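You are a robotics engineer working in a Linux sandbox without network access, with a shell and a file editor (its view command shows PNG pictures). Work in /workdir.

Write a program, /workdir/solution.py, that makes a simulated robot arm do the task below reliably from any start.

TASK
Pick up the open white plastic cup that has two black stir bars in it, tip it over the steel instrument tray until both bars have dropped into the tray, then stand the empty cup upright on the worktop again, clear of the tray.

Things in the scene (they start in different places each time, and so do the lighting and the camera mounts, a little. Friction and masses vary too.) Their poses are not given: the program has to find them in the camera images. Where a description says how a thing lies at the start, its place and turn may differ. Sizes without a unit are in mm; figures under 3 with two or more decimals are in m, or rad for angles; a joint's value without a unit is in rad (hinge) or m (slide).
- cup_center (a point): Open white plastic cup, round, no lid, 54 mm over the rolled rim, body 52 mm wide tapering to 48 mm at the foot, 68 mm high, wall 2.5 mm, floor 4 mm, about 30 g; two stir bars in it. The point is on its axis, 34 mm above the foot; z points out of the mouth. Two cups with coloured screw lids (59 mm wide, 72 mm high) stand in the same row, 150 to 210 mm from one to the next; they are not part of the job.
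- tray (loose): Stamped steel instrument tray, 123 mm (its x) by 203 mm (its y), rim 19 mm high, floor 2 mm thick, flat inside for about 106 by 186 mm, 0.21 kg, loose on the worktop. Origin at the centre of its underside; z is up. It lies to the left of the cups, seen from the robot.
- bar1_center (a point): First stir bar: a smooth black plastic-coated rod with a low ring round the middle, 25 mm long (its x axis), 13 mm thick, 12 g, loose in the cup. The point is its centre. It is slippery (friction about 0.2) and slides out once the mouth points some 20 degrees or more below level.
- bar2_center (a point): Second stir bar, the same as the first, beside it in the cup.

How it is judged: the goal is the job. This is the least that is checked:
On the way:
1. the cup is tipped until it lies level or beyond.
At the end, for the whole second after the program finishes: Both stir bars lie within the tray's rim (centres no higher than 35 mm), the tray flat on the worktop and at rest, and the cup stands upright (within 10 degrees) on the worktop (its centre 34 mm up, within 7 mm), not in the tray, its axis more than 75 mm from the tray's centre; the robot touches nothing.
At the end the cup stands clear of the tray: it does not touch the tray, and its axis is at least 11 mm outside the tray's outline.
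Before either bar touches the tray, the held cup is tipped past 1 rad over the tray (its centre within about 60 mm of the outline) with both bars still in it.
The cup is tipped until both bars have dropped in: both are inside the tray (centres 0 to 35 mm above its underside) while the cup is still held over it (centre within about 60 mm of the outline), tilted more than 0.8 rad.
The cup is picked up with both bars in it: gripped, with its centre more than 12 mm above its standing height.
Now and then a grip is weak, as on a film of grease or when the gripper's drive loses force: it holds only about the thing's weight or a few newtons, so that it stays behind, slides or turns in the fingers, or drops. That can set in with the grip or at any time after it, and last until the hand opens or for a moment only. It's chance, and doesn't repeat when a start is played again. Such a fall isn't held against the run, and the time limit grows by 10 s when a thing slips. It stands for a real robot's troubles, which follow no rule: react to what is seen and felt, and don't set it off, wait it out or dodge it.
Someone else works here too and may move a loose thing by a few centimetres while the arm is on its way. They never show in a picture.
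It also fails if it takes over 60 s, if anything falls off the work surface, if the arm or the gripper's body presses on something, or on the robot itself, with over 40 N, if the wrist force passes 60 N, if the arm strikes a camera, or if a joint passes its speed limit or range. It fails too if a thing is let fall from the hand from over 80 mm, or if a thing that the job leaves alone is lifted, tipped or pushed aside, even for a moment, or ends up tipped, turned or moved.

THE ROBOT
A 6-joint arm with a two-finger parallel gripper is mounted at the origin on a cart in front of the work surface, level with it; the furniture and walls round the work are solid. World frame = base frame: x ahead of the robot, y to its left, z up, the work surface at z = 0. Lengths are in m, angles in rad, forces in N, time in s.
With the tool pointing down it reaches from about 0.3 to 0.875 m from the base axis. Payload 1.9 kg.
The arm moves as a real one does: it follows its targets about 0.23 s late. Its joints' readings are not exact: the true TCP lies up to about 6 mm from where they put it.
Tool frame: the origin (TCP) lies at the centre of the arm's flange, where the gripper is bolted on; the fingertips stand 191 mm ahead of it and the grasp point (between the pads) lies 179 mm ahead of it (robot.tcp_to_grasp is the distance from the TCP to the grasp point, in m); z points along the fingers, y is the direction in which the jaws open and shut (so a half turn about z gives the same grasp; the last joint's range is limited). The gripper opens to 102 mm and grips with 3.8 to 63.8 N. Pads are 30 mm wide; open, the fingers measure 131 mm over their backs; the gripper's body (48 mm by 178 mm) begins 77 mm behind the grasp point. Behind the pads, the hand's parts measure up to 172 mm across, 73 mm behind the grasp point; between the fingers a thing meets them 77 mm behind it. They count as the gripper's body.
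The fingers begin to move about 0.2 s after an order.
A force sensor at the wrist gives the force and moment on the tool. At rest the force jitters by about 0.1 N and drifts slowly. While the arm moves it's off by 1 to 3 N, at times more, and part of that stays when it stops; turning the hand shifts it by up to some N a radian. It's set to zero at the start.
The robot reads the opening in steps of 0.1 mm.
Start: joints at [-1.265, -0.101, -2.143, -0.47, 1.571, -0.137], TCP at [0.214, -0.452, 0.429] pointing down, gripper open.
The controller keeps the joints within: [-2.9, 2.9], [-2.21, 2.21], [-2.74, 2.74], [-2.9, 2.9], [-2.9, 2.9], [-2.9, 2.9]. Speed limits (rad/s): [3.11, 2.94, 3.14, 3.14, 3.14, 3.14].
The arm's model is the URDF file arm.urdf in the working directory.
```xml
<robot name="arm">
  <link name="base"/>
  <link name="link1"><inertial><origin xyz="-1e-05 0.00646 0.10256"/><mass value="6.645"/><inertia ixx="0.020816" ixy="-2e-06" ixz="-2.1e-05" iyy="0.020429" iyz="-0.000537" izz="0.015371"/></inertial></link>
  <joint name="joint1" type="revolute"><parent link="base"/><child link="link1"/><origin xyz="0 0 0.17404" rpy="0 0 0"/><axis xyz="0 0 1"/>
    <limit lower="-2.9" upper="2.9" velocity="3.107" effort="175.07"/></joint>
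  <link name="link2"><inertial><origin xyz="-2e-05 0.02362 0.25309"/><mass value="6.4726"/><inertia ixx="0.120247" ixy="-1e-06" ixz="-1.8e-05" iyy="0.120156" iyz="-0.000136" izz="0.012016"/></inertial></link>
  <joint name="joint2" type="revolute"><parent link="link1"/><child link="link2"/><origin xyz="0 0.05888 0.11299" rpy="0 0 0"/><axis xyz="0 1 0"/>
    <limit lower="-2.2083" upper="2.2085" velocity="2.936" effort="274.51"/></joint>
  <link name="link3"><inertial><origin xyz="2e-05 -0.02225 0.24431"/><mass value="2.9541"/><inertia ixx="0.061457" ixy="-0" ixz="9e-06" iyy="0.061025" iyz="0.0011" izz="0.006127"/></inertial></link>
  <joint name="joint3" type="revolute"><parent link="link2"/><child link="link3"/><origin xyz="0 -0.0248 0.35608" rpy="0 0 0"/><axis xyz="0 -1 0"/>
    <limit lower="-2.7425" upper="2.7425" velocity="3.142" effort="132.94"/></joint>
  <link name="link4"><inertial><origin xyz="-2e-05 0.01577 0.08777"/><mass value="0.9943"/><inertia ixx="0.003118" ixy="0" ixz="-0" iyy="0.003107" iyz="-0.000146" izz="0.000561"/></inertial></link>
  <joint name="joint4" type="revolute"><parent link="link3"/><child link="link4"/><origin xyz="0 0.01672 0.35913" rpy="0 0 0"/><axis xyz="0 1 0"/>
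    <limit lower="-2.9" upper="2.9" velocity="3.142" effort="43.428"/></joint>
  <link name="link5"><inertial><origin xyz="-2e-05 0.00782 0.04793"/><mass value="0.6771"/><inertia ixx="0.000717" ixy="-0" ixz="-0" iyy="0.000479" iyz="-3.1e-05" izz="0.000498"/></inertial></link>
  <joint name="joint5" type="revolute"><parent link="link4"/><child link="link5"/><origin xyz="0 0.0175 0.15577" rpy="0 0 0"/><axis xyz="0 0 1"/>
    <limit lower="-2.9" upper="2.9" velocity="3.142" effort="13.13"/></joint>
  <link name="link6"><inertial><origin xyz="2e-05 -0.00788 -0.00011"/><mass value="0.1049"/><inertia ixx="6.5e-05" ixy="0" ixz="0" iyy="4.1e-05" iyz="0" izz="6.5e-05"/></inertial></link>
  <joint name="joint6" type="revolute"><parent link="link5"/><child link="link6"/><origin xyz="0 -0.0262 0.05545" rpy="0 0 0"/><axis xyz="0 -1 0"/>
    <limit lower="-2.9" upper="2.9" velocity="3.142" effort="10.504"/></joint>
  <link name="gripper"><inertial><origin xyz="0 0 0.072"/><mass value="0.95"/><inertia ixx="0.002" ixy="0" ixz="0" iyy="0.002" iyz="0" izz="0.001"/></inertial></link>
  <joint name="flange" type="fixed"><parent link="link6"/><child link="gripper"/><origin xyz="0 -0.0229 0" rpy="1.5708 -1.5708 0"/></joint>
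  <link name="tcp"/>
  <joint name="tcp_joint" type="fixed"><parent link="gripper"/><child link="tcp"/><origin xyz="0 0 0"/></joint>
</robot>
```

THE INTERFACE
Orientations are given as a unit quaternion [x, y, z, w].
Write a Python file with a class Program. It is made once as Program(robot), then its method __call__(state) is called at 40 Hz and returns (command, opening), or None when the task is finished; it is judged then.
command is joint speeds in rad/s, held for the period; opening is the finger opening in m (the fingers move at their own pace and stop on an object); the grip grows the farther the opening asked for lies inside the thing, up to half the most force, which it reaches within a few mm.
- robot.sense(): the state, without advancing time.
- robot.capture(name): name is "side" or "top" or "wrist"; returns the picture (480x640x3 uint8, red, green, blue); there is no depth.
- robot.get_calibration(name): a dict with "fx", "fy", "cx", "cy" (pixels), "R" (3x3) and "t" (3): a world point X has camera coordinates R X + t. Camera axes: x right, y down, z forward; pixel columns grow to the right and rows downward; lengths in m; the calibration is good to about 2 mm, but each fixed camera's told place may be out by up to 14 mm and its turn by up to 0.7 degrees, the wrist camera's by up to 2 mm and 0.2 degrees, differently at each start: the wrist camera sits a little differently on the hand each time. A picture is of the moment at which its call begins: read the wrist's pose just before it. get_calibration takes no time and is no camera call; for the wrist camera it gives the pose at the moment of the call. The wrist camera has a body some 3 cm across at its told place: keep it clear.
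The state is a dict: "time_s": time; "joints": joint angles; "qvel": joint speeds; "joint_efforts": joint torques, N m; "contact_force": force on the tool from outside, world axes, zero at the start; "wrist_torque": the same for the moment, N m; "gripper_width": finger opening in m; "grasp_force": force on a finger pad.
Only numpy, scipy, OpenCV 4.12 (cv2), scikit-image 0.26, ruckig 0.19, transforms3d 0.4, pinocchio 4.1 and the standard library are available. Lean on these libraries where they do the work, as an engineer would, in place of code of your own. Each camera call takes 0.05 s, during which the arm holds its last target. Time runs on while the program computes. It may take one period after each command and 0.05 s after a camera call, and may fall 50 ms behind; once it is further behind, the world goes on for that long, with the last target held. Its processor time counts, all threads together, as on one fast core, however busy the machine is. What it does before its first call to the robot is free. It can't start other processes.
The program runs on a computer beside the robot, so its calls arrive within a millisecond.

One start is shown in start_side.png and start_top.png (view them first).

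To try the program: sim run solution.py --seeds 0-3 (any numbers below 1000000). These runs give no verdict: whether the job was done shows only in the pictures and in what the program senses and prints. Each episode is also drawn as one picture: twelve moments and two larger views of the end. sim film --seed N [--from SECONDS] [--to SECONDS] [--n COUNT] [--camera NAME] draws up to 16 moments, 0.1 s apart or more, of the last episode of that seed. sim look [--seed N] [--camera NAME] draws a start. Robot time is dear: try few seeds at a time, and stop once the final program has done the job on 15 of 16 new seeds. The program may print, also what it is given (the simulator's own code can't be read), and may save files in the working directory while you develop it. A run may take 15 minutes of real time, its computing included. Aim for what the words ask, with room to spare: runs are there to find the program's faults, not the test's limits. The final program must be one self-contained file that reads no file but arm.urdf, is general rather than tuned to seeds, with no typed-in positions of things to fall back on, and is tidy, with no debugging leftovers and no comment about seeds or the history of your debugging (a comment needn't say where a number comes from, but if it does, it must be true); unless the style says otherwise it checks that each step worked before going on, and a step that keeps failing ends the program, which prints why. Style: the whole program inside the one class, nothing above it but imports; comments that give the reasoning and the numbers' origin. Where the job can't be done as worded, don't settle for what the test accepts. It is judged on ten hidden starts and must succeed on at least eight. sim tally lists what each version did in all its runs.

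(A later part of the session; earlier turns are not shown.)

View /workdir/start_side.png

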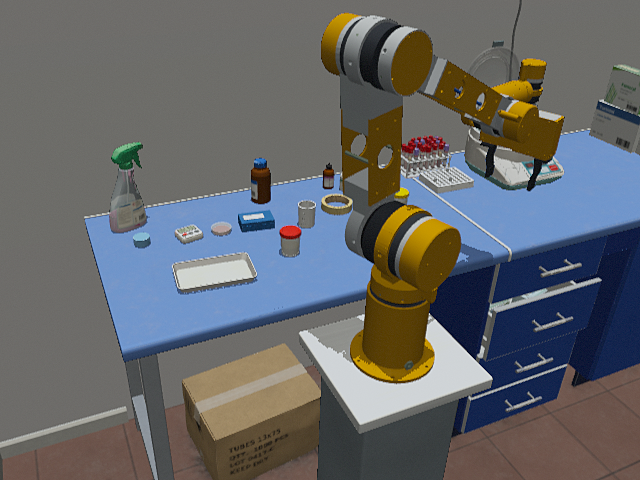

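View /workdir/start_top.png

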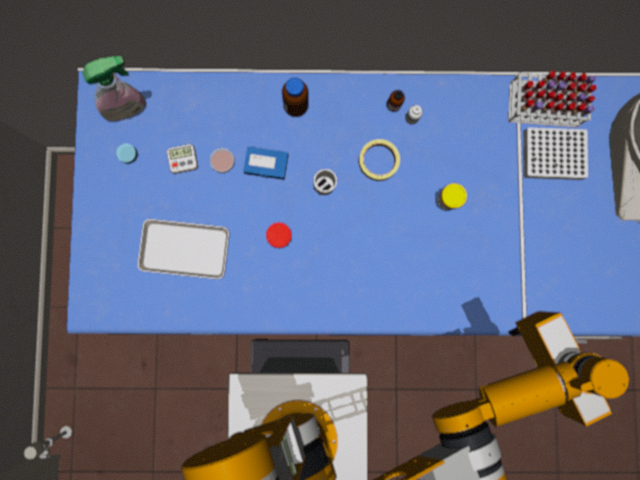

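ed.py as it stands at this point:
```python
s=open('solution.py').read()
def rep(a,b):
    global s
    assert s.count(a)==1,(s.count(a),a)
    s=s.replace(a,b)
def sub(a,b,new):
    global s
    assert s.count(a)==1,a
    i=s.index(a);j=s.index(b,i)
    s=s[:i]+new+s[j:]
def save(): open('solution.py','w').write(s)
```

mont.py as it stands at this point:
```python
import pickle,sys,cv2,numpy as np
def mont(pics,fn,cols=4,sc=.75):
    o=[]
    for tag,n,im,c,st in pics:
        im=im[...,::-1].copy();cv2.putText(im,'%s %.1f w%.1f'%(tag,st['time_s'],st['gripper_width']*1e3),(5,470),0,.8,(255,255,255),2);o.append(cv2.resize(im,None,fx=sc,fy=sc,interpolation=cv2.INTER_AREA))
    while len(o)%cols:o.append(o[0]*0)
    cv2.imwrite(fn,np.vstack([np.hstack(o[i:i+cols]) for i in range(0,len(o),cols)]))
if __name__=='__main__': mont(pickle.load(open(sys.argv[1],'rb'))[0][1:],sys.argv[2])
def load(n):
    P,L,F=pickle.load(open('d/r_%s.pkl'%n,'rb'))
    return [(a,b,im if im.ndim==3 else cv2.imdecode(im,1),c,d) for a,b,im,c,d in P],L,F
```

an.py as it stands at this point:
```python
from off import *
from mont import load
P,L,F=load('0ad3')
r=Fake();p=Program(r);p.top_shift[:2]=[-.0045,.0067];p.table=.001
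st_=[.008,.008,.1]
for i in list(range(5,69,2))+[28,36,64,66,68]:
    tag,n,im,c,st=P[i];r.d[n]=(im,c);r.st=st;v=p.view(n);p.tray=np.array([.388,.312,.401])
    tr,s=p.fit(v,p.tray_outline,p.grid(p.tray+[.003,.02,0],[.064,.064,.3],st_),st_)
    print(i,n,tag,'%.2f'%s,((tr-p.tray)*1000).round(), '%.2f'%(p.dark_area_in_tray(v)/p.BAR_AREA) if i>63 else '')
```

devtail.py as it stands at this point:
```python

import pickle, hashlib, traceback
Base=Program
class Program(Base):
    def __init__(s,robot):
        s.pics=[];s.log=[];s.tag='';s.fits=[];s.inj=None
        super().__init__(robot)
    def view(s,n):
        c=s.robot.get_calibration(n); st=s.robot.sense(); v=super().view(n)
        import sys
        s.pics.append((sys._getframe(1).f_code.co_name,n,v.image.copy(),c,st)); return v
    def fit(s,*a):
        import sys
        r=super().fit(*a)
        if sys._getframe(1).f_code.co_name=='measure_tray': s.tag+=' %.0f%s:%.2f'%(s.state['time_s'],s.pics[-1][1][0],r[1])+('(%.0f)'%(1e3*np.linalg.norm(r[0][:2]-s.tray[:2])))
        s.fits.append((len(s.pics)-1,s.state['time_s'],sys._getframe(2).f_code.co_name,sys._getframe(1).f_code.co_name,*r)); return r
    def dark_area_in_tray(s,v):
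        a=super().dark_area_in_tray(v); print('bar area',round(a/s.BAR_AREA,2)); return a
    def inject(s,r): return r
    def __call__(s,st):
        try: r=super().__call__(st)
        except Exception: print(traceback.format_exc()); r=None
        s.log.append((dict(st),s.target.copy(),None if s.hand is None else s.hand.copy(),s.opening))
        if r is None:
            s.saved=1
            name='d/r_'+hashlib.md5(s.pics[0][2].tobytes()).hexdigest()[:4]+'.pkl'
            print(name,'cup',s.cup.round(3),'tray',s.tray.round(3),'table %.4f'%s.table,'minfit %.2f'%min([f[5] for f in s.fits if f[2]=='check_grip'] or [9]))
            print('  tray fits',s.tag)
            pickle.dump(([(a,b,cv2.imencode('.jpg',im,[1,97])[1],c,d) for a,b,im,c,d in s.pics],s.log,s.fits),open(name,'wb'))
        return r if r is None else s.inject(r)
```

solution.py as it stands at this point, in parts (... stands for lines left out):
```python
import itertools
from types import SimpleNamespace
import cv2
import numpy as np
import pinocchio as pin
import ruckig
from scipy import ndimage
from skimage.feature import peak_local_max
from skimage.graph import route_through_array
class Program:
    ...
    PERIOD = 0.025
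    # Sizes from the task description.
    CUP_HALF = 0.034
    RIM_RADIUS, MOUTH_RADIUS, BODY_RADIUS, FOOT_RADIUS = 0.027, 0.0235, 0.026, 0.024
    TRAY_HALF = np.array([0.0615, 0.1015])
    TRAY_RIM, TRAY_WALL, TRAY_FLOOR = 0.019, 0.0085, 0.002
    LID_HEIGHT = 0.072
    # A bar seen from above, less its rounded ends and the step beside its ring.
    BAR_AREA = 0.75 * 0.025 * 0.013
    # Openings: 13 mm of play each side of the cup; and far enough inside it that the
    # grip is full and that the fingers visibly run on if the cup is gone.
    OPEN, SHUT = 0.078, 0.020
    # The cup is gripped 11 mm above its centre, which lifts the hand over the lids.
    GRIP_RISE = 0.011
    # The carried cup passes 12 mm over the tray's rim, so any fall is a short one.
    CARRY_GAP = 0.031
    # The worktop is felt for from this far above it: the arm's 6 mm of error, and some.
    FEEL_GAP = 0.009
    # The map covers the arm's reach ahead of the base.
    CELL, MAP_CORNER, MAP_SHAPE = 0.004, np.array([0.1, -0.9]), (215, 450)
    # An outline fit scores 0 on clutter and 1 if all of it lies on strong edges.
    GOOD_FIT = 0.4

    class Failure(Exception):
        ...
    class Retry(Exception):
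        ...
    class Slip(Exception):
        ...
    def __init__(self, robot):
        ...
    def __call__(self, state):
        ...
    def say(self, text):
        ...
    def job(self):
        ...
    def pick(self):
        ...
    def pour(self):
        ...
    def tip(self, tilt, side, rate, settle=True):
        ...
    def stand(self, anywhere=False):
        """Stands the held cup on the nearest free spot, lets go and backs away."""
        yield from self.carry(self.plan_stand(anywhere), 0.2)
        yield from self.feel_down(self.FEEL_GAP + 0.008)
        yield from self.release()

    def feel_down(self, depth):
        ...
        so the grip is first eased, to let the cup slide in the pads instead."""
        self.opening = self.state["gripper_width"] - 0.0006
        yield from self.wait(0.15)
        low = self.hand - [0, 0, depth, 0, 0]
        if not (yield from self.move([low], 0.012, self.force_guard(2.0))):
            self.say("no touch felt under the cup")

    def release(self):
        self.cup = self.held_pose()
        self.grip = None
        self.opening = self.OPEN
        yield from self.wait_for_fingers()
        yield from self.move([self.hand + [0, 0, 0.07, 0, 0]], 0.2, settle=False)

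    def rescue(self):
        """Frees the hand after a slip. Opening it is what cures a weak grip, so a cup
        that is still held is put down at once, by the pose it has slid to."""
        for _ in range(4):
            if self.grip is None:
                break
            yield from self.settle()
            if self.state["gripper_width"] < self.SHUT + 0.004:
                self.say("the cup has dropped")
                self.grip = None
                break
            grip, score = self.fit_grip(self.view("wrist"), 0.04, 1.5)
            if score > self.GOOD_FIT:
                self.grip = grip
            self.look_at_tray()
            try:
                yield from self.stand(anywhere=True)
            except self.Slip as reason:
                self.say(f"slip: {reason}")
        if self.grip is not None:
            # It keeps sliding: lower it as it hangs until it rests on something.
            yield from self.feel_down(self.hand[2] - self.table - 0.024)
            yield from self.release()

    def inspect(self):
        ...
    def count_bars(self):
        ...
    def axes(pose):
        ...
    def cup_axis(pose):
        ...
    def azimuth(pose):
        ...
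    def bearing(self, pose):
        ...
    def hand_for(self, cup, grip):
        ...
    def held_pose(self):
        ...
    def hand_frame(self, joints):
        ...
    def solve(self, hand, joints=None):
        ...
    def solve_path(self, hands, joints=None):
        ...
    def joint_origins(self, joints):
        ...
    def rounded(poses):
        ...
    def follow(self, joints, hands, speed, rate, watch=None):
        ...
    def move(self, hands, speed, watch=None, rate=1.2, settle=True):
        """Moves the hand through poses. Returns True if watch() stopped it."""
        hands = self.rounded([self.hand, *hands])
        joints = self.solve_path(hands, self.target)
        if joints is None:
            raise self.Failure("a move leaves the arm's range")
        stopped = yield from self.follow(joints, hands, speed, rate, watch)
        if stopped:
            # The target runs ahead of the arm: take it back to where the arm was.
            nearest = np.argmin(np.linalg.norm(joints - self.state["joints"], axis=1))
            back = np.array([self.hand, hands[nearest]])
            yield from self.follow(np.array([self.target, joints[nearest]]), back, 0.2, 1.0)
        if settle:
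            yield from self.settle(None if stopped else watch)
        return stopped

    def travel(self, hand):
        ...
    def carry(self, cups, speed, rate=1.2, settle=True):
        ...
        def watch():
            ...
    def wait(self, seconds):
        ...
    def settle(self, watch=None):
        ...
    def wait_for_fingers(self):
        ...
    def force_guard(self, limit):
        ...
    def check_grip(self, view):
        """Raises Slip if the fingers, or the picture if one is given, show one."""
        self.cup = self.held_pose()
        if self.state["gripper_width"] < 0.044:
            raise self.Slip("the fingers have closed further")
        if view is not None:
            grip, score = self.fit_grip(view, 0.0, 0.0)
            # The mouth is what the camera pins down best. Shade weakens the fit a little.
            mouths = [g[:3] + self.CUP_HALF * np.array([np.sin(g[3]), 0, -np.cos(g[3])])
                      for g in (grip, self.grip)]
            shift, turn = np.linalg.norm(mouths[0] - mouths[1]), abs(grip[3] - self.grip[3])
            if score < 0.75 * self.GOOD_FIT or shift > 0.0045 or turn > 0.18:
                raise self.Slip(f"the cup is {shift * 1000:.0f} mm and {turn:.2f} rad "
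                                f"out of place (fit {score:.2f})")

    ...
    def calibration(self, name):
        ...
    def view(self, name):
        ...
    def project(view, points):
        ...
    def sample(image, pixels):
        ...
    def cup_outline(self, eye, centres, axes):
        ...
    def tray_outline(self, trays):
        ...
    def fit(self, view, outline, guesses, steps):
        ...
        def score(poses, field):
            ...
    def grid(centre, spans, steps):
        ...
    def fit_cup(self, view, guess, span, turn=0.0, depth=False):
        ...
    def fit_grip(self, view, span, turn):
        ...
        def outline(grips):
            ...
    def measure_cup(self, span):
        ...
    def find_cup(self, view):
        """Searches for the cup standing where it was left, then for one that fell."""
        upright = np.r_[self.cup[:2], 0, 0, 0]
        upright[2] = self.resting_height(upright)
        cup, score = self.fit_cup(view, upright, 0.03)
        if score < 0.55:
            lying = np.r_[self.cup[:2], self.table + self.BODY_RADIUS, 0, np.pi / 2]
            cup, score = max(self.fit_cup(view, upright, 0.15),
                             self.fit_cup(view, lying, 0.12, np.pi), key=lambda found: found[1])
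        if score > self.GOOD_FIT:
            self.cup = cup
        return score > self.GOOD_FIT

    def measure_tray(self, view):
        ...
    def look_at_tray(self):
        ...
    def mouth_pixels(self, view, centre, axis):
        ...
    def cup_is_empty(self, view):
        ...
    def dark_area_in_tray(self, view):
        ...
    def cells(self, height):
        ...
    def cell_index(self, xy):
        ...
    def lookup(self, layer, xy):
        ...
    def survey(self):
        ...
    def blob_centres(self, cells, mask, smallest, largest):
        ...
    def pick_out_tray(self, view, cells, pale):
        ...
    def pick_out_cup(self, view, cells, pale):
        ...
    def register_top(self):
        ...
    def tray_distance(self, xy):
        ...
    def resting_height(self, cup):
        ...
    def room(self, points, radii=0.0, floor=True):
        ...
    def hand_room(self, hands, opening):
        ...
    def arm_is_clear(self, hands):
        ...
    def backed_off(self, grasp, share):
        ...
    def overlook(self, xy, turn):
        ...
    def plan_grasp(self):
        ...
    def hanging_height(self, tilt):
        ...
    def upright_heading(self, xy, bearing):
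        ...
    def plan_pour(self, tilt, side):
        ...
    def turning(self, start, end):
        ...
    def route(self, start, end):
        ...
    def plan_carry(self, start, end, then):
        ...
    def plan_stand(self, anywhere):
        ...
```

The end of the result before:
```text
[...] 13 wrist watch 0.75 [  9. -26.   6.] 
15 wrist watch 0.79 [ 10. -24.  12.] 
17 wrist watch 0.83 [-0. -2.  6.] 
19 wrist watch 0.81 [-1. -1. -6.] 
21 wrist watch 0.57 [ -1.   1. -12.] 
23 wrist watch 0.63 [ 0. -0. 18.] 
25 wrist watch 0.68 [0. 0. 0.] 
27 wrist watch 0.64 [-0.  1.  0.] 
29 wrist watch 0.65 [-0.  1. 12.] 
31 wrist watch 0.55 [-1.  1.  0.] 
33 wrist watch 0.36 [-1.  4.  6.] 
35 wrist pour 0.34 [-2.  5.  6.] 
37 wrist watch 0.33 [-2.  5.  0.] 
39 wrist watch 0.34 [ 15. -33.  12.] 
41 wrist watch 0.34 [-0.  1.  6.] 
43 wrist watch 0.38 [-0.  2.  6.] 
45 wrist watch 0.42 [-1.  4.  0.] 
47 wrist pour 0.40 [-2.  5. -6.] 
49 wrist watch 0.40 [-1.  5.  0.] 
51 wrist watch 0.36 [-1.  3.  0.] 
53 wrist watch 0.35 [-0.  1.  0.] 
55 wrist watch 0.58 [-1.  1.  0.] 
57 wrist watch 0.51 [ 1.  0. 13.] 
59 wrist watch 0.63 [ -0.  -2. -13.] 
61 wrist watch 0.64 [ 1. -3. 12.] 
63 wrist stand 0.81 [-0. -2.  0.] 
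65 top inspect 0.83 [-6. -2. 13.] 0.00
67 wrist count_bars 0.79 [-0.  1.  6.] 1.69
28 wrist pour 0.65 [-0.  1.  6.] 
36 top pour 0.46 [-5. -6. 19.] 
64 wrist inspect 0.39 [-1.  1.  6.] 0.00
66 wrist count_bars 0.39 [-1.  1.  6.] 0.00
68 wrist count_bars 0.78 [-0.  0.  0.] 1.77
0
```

```bash
cd /workdir; python - <<'E'
from ed import *
rep("0.75 * 0.025","0.68 * 0.025")
rep('''        if score > self.GOOD_FIT:
            self.tray = tray
        return score > self.GOOD_FIT
''','''        # Half a tray can be fitted in the wrong place: a move needs the better evidence.
        moved = np.linalg.norm(tray[:2] - self.tray[:2]) > 0.01
        found = score > self.GOOD_FIT * (1.2 if moved else 0.9)
        if found:
            self.tray = tray
        return found
''')
save()
E
cat solution.py devtail.py > dev.py; sim run dev.py --seeds 4-9
```

```text
seed 4: ran (25.19 s, 0.22 s of it while the program computed)
  peaks (forces smoothed over 0.04 s; joint_speed as a share of its limit): {'wrist_N': 23.19, 'joint_speed': 0.54}
  printed:
      5.3 s  cup gripped
     13.3 s  cup emptied
    bar area 0.99
    bar area 2.16
     23.8 s  done: both bars are in the tray and the cup stands clear of it
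    d/r_04a0.pkl cup [0.489 0.112 0.031 0.    0.   ] tray [ 0.522  0.286 -0.013] table -0.0032 minfit 0.60
      tray fits  5t:0.85(1) 9w:0.62(6) 16w:0.62(0) 23w:0.62(2)
seed 5: ran (26.01 s, 0.26 s of it while the program computed)
  peaks (forces smoothed over 0.04 s; joint_speed as a share of its limit): {'wrist_N': 36.59, 'joint_speed': 0.54}
  printed:
      5.7 s  cup gripped
     14.4 s  cup emptied
    bar area 2.03
     24.5 s  done: both bars are in the tray and the cup stands clear of it
    d/r_f319.pkl cup [0.355 0.225 0.033 0.    0.   ] tray [ 0.491  0.203 -0.463] table -0.0011 minfit 0.59
      tray fits  6t:0.84(0) 10w:0.62(3) 17w:0.64(0) 24w:0.86(0)
seed 6: ran (25.32 s, 0.29 s of it while the program computed)
  peaks (forces smoothed over 0.04 s; joint_speed as a share of its limit): {'wrist_N': 38.42, 'joint_speed': 0.54}
  printed:
      5.4 s  cup gripped
     13.7 s  cup emptied
    bar area 1.96
     23.8 s  done: both bars are in the tray and the cup stands clear of it
    d/r_d762.pkl cup [0.338 0.057 0.033 0.    0.   ] tray [0.452 0.195 0.131] table -0.0007 minfit 0.55
      tray fits  5t:0.81(0) 10w:0.63(7) 16w:0.62(0) 24w:0.71(1)
seed 7: ran (27.77 s, 0.47 s of it while the program computed)
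  peaks (forces smoothed over 0.04 s; joint_speed as a share of its limit): {'wrist_N': 35.91, 'joint_speed': 0.54}
  printed:
      5.4 s  cup gripped
     15.8 s  cup emptied
     17.3 s  slip: the cup is 6 mm and 0.07 rad out of place (fit 0.55)
    bar area 2.06
     26.2 s  done: both bars are in the tray and the cup stands clear of it
    d/r_ca7d.pkl cup [0.359 0.137 0.033 0.    0.   ] tray [ 0.49   0.218 -0.774] table -0.0011 minfit 0.54
      tray fits  5t:0.84(0) 11w:0.57(7) 18w:0.45(0) 26w:0.83(1)
seed 8: ran (25.47 s, 0.2 s of it while the program computed)
  peaks (forces smoothed over 0.04 s; joint_speed as a share of its limit): {'wrist_N': 26.46, 'joint_speed': 0.54}; upsets: ['tray was moved 16 mm at 7.3 s']
  printed:
      5.5 s  cup gripped
     13.6 s  cup emptied
    bar area 1.98
     24.0 s  done: both bars are in the tray and the cup stands clear of it
    d/r_6ac3.pkl cup [0.366 0.206 0.034 0.    0.   ] tray [ 0.503  0.231 -0.137] table -0.0004 minfit 0.59
      tray fits  6t:0.82(0) 9w:0.62(16) 16w:0.61(0) 24w:0.87(1)
seed 9: ran (24.38 s, 0.23 s of it while the program computed)
  peaks (forces smoothed over 0.04 s; joint_speed as a share of its limit): {'wrist_N': 50.63, 'joint_speed': 0.48}; upsets: ['tray was moved 22 mm at 4.3 s']
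  printed:
      5.7 s  cup gripped
     12.4 s  cup emptied
    bar area 0.0
    bar area 2.17
     23.0 s  done: both bars are in the tray and the cup stands clear of it
    d/r_8cd1.pkl cup [0.509 0.086 0.033 0.    0.   ] tray [0.462 0.251 0.325] table -0.0011 minfit 0.58
      tray fits  6t:0.85(22) 9w:0.59(2) 15w:0.57(0) 22w:0.60(2)
seed 4 drawn, picture: /workdir/pics/film_13_4.png
seed 5 drawn, picture: /workdir/pics/film_13_5.png
seed 6 drawn, picture: /workdir/pics/film_13_6.png
seed 7 drawn, picture: /workdir/pics/film_13_7.png
seed 8 drawn, picture: /workdir/pics/film_13_8.png
seed 9 drawn, picture: /workdir/pics/film_13_9.png
6 run
```

```bash
cd /workdir; cat > an.py <<'E'
import numpy as np
from mont import *
np.set_printoptions(precision=4,suppress=True,linewidth=200)
for n in ('8cd1','d762'):
  P,L,F=load(n)
  f=np.array([np.linalg.norm(l[0]['contact_force']) for l in L]);i=f.argmax()
  for st,q,h,o in L[i-44:i+14:2]: print('%.2f'%st['time_s'],st['contact_force'].round(1),h[2].round(4),round(st['grasp_force'],1),st['gripper_width'],round(o,4))
  print()
P,L,F=load('ca7d')
for f in F:
    if 12<f[1]<21: print(f[0],'%.2f'%f[1],f[2],f[3],f[4],'%.2f'%f[5],P[f[0]][4]['gripper_width'],P[f[0]][4]['grasp_force'])
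k=[f[0] for f in F if 16.3<f[1]<18.2]
mont([P[i] for i in sorted(set(k))],'m1.png',3,1)
E
python an.py
```

View /workdir/m1.png

```text
17.63 [-2.9  0.7  0.5] 0.0516 27.9 0.049506 0.0489
17.68 [-2.9  0.7  0.5] 0.0513 27.7 0.049506 0.0489
17.73 [-2.9  0.7  0.6] 0.0509 27.6 0.049506 0.0489
17.78 [-2.9  0.6  0.7] 0.0504 27.6 0.049506 0.0489
17.83 [-3.   0.7  0.6] 0.0499 27.6 0.049506 0.0489
17.88 [-3.   0.8  0.5] 0.0493 27.6 0.049506 0.0489
17.93 [-3.   0.7  0.6] 0.0487 27.6 0.049506 0.0489
17.98 [-2.9  0.9  0.5] 0.0481 27.6 0.049506 0.0489
18.03 [-2.9  0.6  0.5] 0.0475 27.6 0.049506 0.0489
18.08 [-3.   0.5  0.5] 0.0469 27.6 0.049506 0.0489
18.13 [-3.2  0.6  0.3] 0.0463 27.6 0.049506 0.0489
18.18 [-3.   0.9  0.5] 0.0457 27.6 0.049506 0.0489
18.23 [-3.1  0.7  0.6] 0.0451 27.6 0.049506 0.0489
18.28 [-2.9  0.8  0.5] 0.0445 27.6 0.049506 0.0489
18.33 [-3.1  0.6  0.6] 0.0439 27.6 0.049506 0.0489
18.38 [-3.1  0.7  0.6] 0.0433 27.6 0.049506 0.0489
18.43 [-3.2  0.4  0.5] 0.0427 27.6 0.049506 0.0489
18.48 [-2.9  0.7  0.4] 0.0421 27.6 0.049506 0.0489
18.53 [-3.2  0.6  0.5] 0.0415 27.6 0.049506 0.0489
18.58 [-18.5  -5.3  23.3] 0.0416 28.4 0.049506 0.0489
18.63 [-26.9  -7.9  33.9] 0.0421 28.9 0.049617 0.0489
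18.68 [-25.5  -6.5  33. ] 0.0432 28.4 0.049617 0.0489
18.73 [-32.5  -8.8  42.4] 0.0442 29.2 0.049617 0.0489
18.78 [-32.6  -8.4  42. ] 0.0447 29.1 0.049617 0.0489
18.83 [-12.3  -2.2  18.5] 0.0448 27.3 0.049617 0.0489
18.88 [-10.8  -0.2  14. ] 0.0448 27.7 0.049506 0.0489
18.93 [-4.4  2.2  4.7] 0.0448 27.5 0.049506 0.0489
18.98 [-2.5  1.6  1.9] 0.0448 27.5 0.049506 0.0489
19.03 [-2.4  1.1  1.5] 0.0448 27.6 0.049506 0.0489

19.37 [-2.6 -2.8 -1.1] 0.0523 31.7 0.050727 0.0501
19.42 [-2.5 -2.8 -0.9] 0.0522 31.7 0.050727 0.0501
19.47 [-2.6 -2.7 -1. ] 0.052 28.6 0.050727 0.0501
19.52 [-2.7 -2.7 -1. ] 0.0517 27.7 0.050727 0.0501
19.57 [-2.6 -2.8 -0.8] 0.0514 27.6 0.050727 0.0501
19.62 [-2.5 -2.8 -0.9] 0.0509 27.6 0.050727 0.0501
19.67 [-2.6 -2.8 -0.9] 0.0504 27.6 0.050727 0.0501
19.72 [-2.6 -2.8 -0.7] 0.0498 27.6 0.050727 0.0501
19.77 [-2.7 -3.1 -1. ] 0.0492 27.6 0.050727 0.0501
19.82 [-2.6 -2.8 -1. ] 0.0486 27.6 0.050727 0.0501
19.87 [-2.3 -2.7 -1.1] 0.048 27.6 0.050727 0.0501
19.92 [-2.8 -2.7 -1.1] 0.0474 27.6 0.050727 0.0501
19.97 [-2.7 -2.7 -0.9] 0.0468 27.6 0.050727 0.0501
20.02 [-2.7 -2.7 -0.7] 0.0462 27.6 0.050727 0.0501
20.07 [-2.7 -2.4 -1. ] 0.0456 27.6 0.050727 0.0501
20.12 [-2.8 -2.8 -1. ] 0.045 27.6 0.050727 0.0501
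20.17 [-2.6 -2.7 -0.9] 0.0444 27.6 0.050727 0.0501
20.22 [-2.8 -2.9 -0.8] 0.0438 27.6 0.050727 0.0501
20.27 [-2.8 -2.7 -0.9] 0.0432 27.6 0.050727 0.0501
20.32 [-3.  -2.6 -1.1] 0.0426 27.6 0.050727 0.0501
20.37 [-2.9 -2.7 -1.2] 0.042 27.6 0.050727 0.0501
20.42 [-8.7 -9.1 19.1] 0.0417 27.4 0.050727 0.0501
20.47 [-17.3 -15.   39.1] 0.042 25.7 0.050727 0.0501
20.52 [-15.  -10.7  31.9] 0.0429 25.5 0.050727 0.0501
20.57 [-14.7 -10.7  31.5] 0.0439 24.7 0.050727 0.0501
20.62 [-13.4  -9.9  27.8] 0.0448 24.4 0.050727 0.0501
20.67 [-13.6  -9.8  28.1] 0.045 24.6 0.050727 0.0501
20.72 [-10.8  -6.8  15.6] 0.045 24.7 0.050727 0.0501
20.77 [-2.7 -2.8 -0.9] 0.045 24.7 0.050727 0.0501

32 12.04 check_grip fit_grip [-0.0077 -0.001   0.0038  1.    ] 0.61 0.04995 31.55630928041319
33 12.29 check_grip fit_grip [-0.0077 -0.001   0.0044  0.991 ] 0.60 0.04995 31.556504967265937
34 12.54 check_grip fit_grip [-0.008  -0.001   0.0041  1.    ] 0.62 0.04995 31.556968040022184
35 12.79 check_grip fit_grip [-0.008  -0.001   0.0038  1.    ] 0.65 0.04995 31.557200379311325
36 13.22 check_grip fit_grip [-0.008 -0.001  0.005  1.   ] 0.61 0.04995 31.55621744424934
37 13.47 check_grip fit_grip [-0.008  -0.001   0.0044  1.009 ] 0.65 0.04995 31.55608002027293
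38 13.72 check_grip fit_grip [-0.008 -0.001  0.005  0.991] 0.64 0.04995 31.556017482571406
39 13.97 check_grip fit_grip [-0.0071 -0.001   0.0034  0.925 ] 0.59 0.04995 31.57162242198865
40 14.22 check_grip fit_grip [-0.0071 -0.001   0.0035  0.9355] 0.60 0.04995 31.559524968615733
41 14.47 check_grip fit_grip [-0.0071 -0.001   0.0041  0.925 ] 0.59 0.04995 31.558839098433964
42 14.72 check_grip fit_grip [-0.0071 -0.001   0.0038  0.925 ] 0.54 0.04995 31.5558003967908
43 14.97 check_grip fit_grip [-0.008  -0.001   0.0038  1.009 ] 0.54 0.04995 31.71814236608043
44 15.22 check_grip fit_grip [-0.0077 -0.001   0.0041  1.    ] 0.58 0.049839 31.73963536782253
45 15.47 check_grip fit_grip [-0.0071 -0.001   0.0035  0.9355] 0.62 0.049839 31.739270108927826
46 15.84 check_grip fit_grip [-0.0074 -0.001   0.0038  0.9445] 0.62 0.049839 31.739568513737595
47 16.07 check_grip fit_grip [-0.0077 -0.001   0.0041  0.991 ] 0.61 0.049839 31.740075079744656
48 16.32 check_grip fit_grip [-0.0077 -0.001   0.0038  1.    ] 0.61 0.049839 31.739413182199883
49 16.57 check_grip fit_grip [-0.0077 -0.001   0.0047  0.982 ] 0.57 0.049839 31.7398537667151
50 16.82 check_grip fit_grip [-0.0071 -0.001   0.0038  0.916 ] 0.56 0.049839 31.74060672412736
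51 17.07 check_grip fit_grip [-0.0071 -0.001   0.0037  0.925 ] 0.59 0.049839 31.741361280692217
52 17.32 check_grip fit_grip [-0.0068 -0.001   0.0016  0.916 ] 0.55 0.049839 31.741678676392553
53 17.87 rescue fit_grip [-0.008  -0.001   0.0044  1.    ] 0.58 0.049839 31.742577732769632
54 17.87 look_at_tray measure_tray [ 0.4908  0.2192 -0.768 ] 0.45 0.049839 31.74216734572667
55 18.19 check_grip fit_grip [-0.0074 -0.001   0.0038  0.9535] 0.56 0.049839 31.7422913924554
56 18.44 check_grip fit_grip [-0.008  -0.001   0.0044  1.    ] 0.57 0.049839 31.74162509066491
57 18.69 check_grip fit_grip [-0.008  -0.001   0.0044  0.991 ] 0.57 0.049839 31.740339025128605
58 18.94 check_grip fit_grip [-0.008  -0.001   0.0041  1.    ] 0.57 0.049839 31.73922846026528
59 19.19 check_grip fit_grip [-0.008  -0.001   0.0044  1.    ] 0.57 0.049839 31.741094258086378
60 19.44 check_grip fit_grip [-0.0074 -0.001   0.0037  0.991 ] 0.59 0.049839 31.73964738316954
61 19.69 check_grip fit_grip [-0.0071 -0.001   0.0044  0.9715] 0.64 0.049839 31.742198967112927
62 19.94 check_grip fit_grip [-0.0083 -0.001   0.005   0.991 ] 0.65 0.049839 31.7421697982536
63 20.19 check_grip fit_grip [-0.008  -0.001   0.0069  0.9625] 0.67 0.049839 31.740838191809075
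64 20.44 check_grip fit_grip [-0.008  -0.001   0.0047  0.991 ] 0.71 0.049839 31.74106342980224
65 20.69 check_grip fit_grip [-0.0074 -0.001   0.0038  0.991 ] 0.73 0.049839 31.741033592554686
66 20.94 check_grip fit_grip [-0.0074 -0.001   0.0038  0.991 ] 0.76 0.049839 31.739837598790928
```

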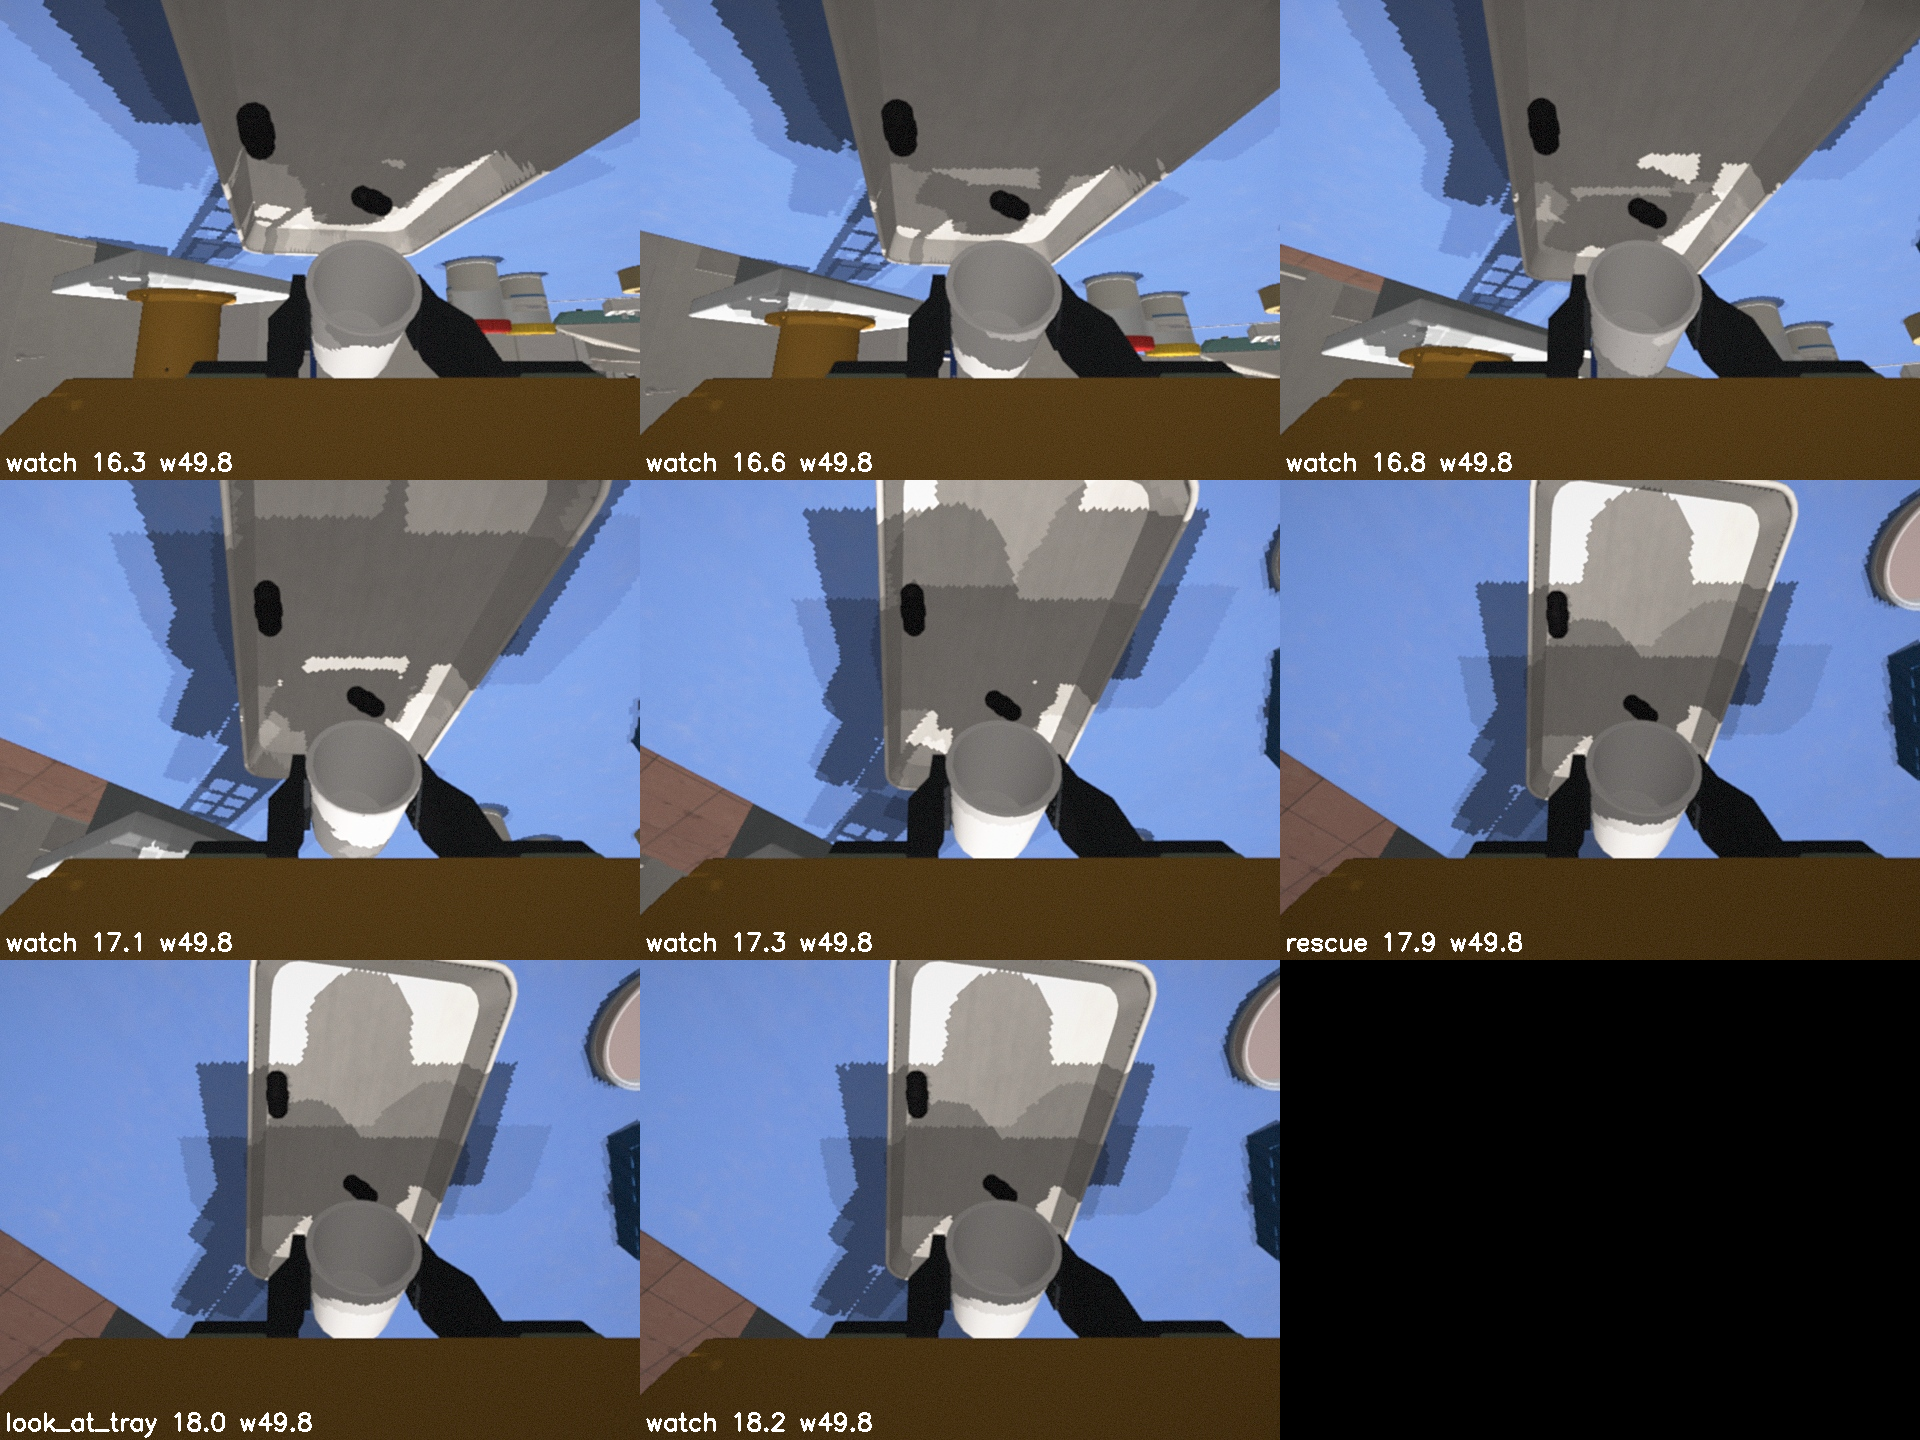

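```bash
cd /workdir; python - <<'E'
from ed import *
sub("        yield from self.feel_down(self.FEEL_GAP + 0.008)","    def release",'''        # The arm is stiff and runs on after a halt: contact peaks at about 4 N per mm/s.
        low = self.hand - [0, 0, 2 * self.FEEL_GAP, 0, 0]
        if not (yield from self.move([low], 0.004, self.force_guard(2.0))):
            self.say("no touch felt under the cup")
        yield from self.release()

''')
rep('''it: the arm's 6 mm of error, and some.
    FEEL_GAP = 0.009''','''it, which is the arm's stated error.
    FEEL_GAP = 0.006''')
rep('''            yield from self.feel_down(self.hand[2] - self.table - 0.024)
''','''            low = np.r_[self.hand[:2], self.table + 0.024, self.hand[3:]]
            yield from self.move([low], 0.008, self.force_guard(2.0))
''')
sub("            back = np.array([self.hand","        if settle:",'''            self.hand = hands[nearest]
            for _ in range(4):
                yield np.clip((joints[nearest] - self.target) / self.PERIOD, -1.0, 1.0)
''')
sub("            # The mouth is what","                raise self.Slip(f",'''            # Depth is the fit's weak direction, so the mouth's shift is judged across
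            # the line of sight. Shade weakens the fit a little.
            now, was = (g[:3] + self.CUP_HALF * np.array([np.sin(g[3]), 0, -np.cos(g[3])])
                        - self.camera_mount for g in (grip, self.grip))
            shift = np.linalg.norm(np.cross(now, was)) / np.linalg.norm(was)
            turn = abs(grip[3] - self.grip[3])
            if score < 0.75 * self.GOOD_FIT or shift > 0.003 or turn > 0.18:
''')
save()
s=open('devtail.py').read()
s=s.replace("    def inject(s,r): return r\n",'''    def inject(s,r):
        if INJ and s.inj is None and s.grip is not None:
            c=s.held_pose()
            if eval(INJ[0],dict(s=s,c=c,np=np)): s.inj=s.state['time_s']; s.w0=s.state['gripper_width']; print('INJECT',s.inj,c.round(3))
        if s.inj is not None and s.state['time_s']<s.inj+INJ[2] and s.opening<.05: return r[0],s.w0+INJ[1]
        return r
''')
open('devtail.py','w').write(s)
E
cat > go.sh <<'E'
#!/bin/bash
# go.sh seeds [injection]
(cat solution.py; echo "INJ=${2:-None}"; cat devtail.py) > dev.py; sim run dev.py --seeds $1 | grep -v "printed:"
E
chmod +x go.sh
./go.sh 10 "('s.tray_distance(c[:2])<.2 and c[2]>.06',.006,.3)"
./go.sh 11 "('c[4]>1.25',.006,.3)"
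./go.sh 12 "('s.poured and c[4]<1.6',.006,.3)"
./go.sh 13 "('c[4]>.4',.0012,.25)"
```

```text
seed 10: ran (11.62 s, 0.82 s of it while the program computed)
  peaks (forces smoothed over 0.04 s; joint_speed as a share of its limit): {'wrist_N': 2.43, 'joint_speed': 0.54}
      5.4 s  cup gripped
    INJECT 6.4583 [ 0.432 -0.13   0.063  1.097  0.   ]
      7.0 s  slip: the cup is 9 mm and 0.28 rad out of place (fit 0.35)
      7.5 s  the cup has dropped
      9.6 s  stopped: there is no room to grip the cup
    d/r_614a.pkl cup [ 0.388 -0.075  0.024  2.649  1.571] tray [ 0.43   0.17  -0.094] table -0.0018 minfit 0.35
      tray fits  5t:0.81(0) 10w:0.24(7) 10t:0.81(0)
seed 10 drawn, picture: /workdir/pics/film_14_10.png
1 run
seed 11: ran (54.08 s, 1.33 s of it while the program computed)
  peaks (forces smoothed over 0.04 s; joint_speed as a share of its limit): {'wrist_N': 27.0, 'joint_speed': 0.54}
      5.3 s  cup gripped
    INJECT 11.825 [0.466 0.136 0.065 1.051 1.251]
     12.2 s  slip: the cup is 2 mm and 0.08 rad out of place (fit 0.28)
     13.0 s  the cup has dropped
     20.2 s  cup gripped
     20.5 s  slip: the cup has met something
     22.7 s  slip: the cup is 3 mm and 0.03 rad out of place (fit 0.50)
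     24.4 s  slip: the cup is 3 mm and 0.00 rad out of place (fit 0.49)
     36.0 s  cup gripped
     42.6 s  cup emptied
    bar area 1.96
     52.5 s  done: both bars are in the tray and the cup stands clear of it
    d/r_00d6.pkl cup [0.352 0.173 0.03  0.    0.   ] tray [ 0.494  0.177 -0.307] table -0.0040 minfit 0.28
      tray fits  5t:0.84(0) 11w:0.66(6) 15w:0.65(13) 21w:0.42(12) 21t:0.29(42) 23w:0.64(15) 25w:0.57(3) 32w:0.71(6) 36t:0.71(7) 39w:0.60(8) 45w:0.59(0) 52w:0.80(3)
seed 11 drawn, picture: /workdir/pics/film_15_11.png
1 run
seed 12: ran (36.08 s, 0.9 s of it while the program computed)
  peaks (forces smoothed over 0.04 s; joint_speed as a share of its limit): {'wrist_N': 8.11, 'joint_speed': 0.51}
      5.4 s  cup gripped
     15.1 s  cup emptied
    INJECT 16.4 [0.536 0.272 0.088 1.644 1.585]
     16.8 s  slip: the cup is 9 mm and 0.01 rad out of place (fit 0.15)
     17.4 s  the cup has dropped
     23.8 s  cup gripped
     24.8 s  slip: the cup is 4 mm and 0.15 rad out of place (fit 0.59)
    bar area 1.32
    bar area 2.0
     34.7 s  done: both bars are in the tray and the cup stands clear of it
    d/r_4ac8.pkl cup [0.487 0.154 0.033 0.    0.   ] tray [0.529 0.32  0.05 ] table -0.0013 minfit 0.15
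      tray fits  5t:0.82(0) 10w:0.55(4) 19w:0.78(1) 25w:0.57(4) 34w:0.63(1)
seed 12 drawn, picture: /workdir/pics/film_16_12.png
1 run
seed 13: ran (58.28 s, 0.82 s of it while the program computed)
  peaks (forces smoothed over 0.04 s; joint_speed as a share of its limit): {'wrist_N': 12.15, 'joint_speed': 0.54}; upsets: ['tray was moved 32 mm at 7.2 s']
      5.6 s  cup gripped
    INJECT 9.0917 [ 0.509  0.381  0.073 -1.333  0.427]
      9.4 s  slip: the cup is 6 mm and 0.40 rad out of place (fit 0.79)
     10.0 s  slip: the fingers have closed further
     10.0 s  slip: the fingers have closed further
     10.0 s  slip: the fingers have closed further
     10.0 s  slip: the fingers have closed further
     20.8 s  cup gripped
     25.3 s  slip: the cup is 3 mm and 0.08 rad out of place (fit 0.63)
     38.2 s  cup gripped
     44.4 s  cup emptied
    bar area 0.88
    bar area 4.18
    bar area 2.31
     56.7 s  done: both bars are in the tray and the cup stands clear of it
    d/r_8b3a.pkl cup [0.493 0.131 0.033 0.    0.   ] tray [ 0.507  0.303 -0.138] table -0.0005 minfit 0.47
      tray fits  6t:0.80(0) 10w:0.70(33) 10w:0.70(0) 10w:0.70(0) 10w:0.70(0) 15w:0.81(1) 21t:0.29(4) 24w:0.34(7) 24t:0.38(7) 26w:0.39(17) 26t:0.39(6) 34w:0.68(6) 38t:0.68(5) 40w:0.60(5) 47w:0.58(0) 54w:0.63(1)
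seed 13 drawn, picture: /workdir/pics/film_17_13.png
1 run
```

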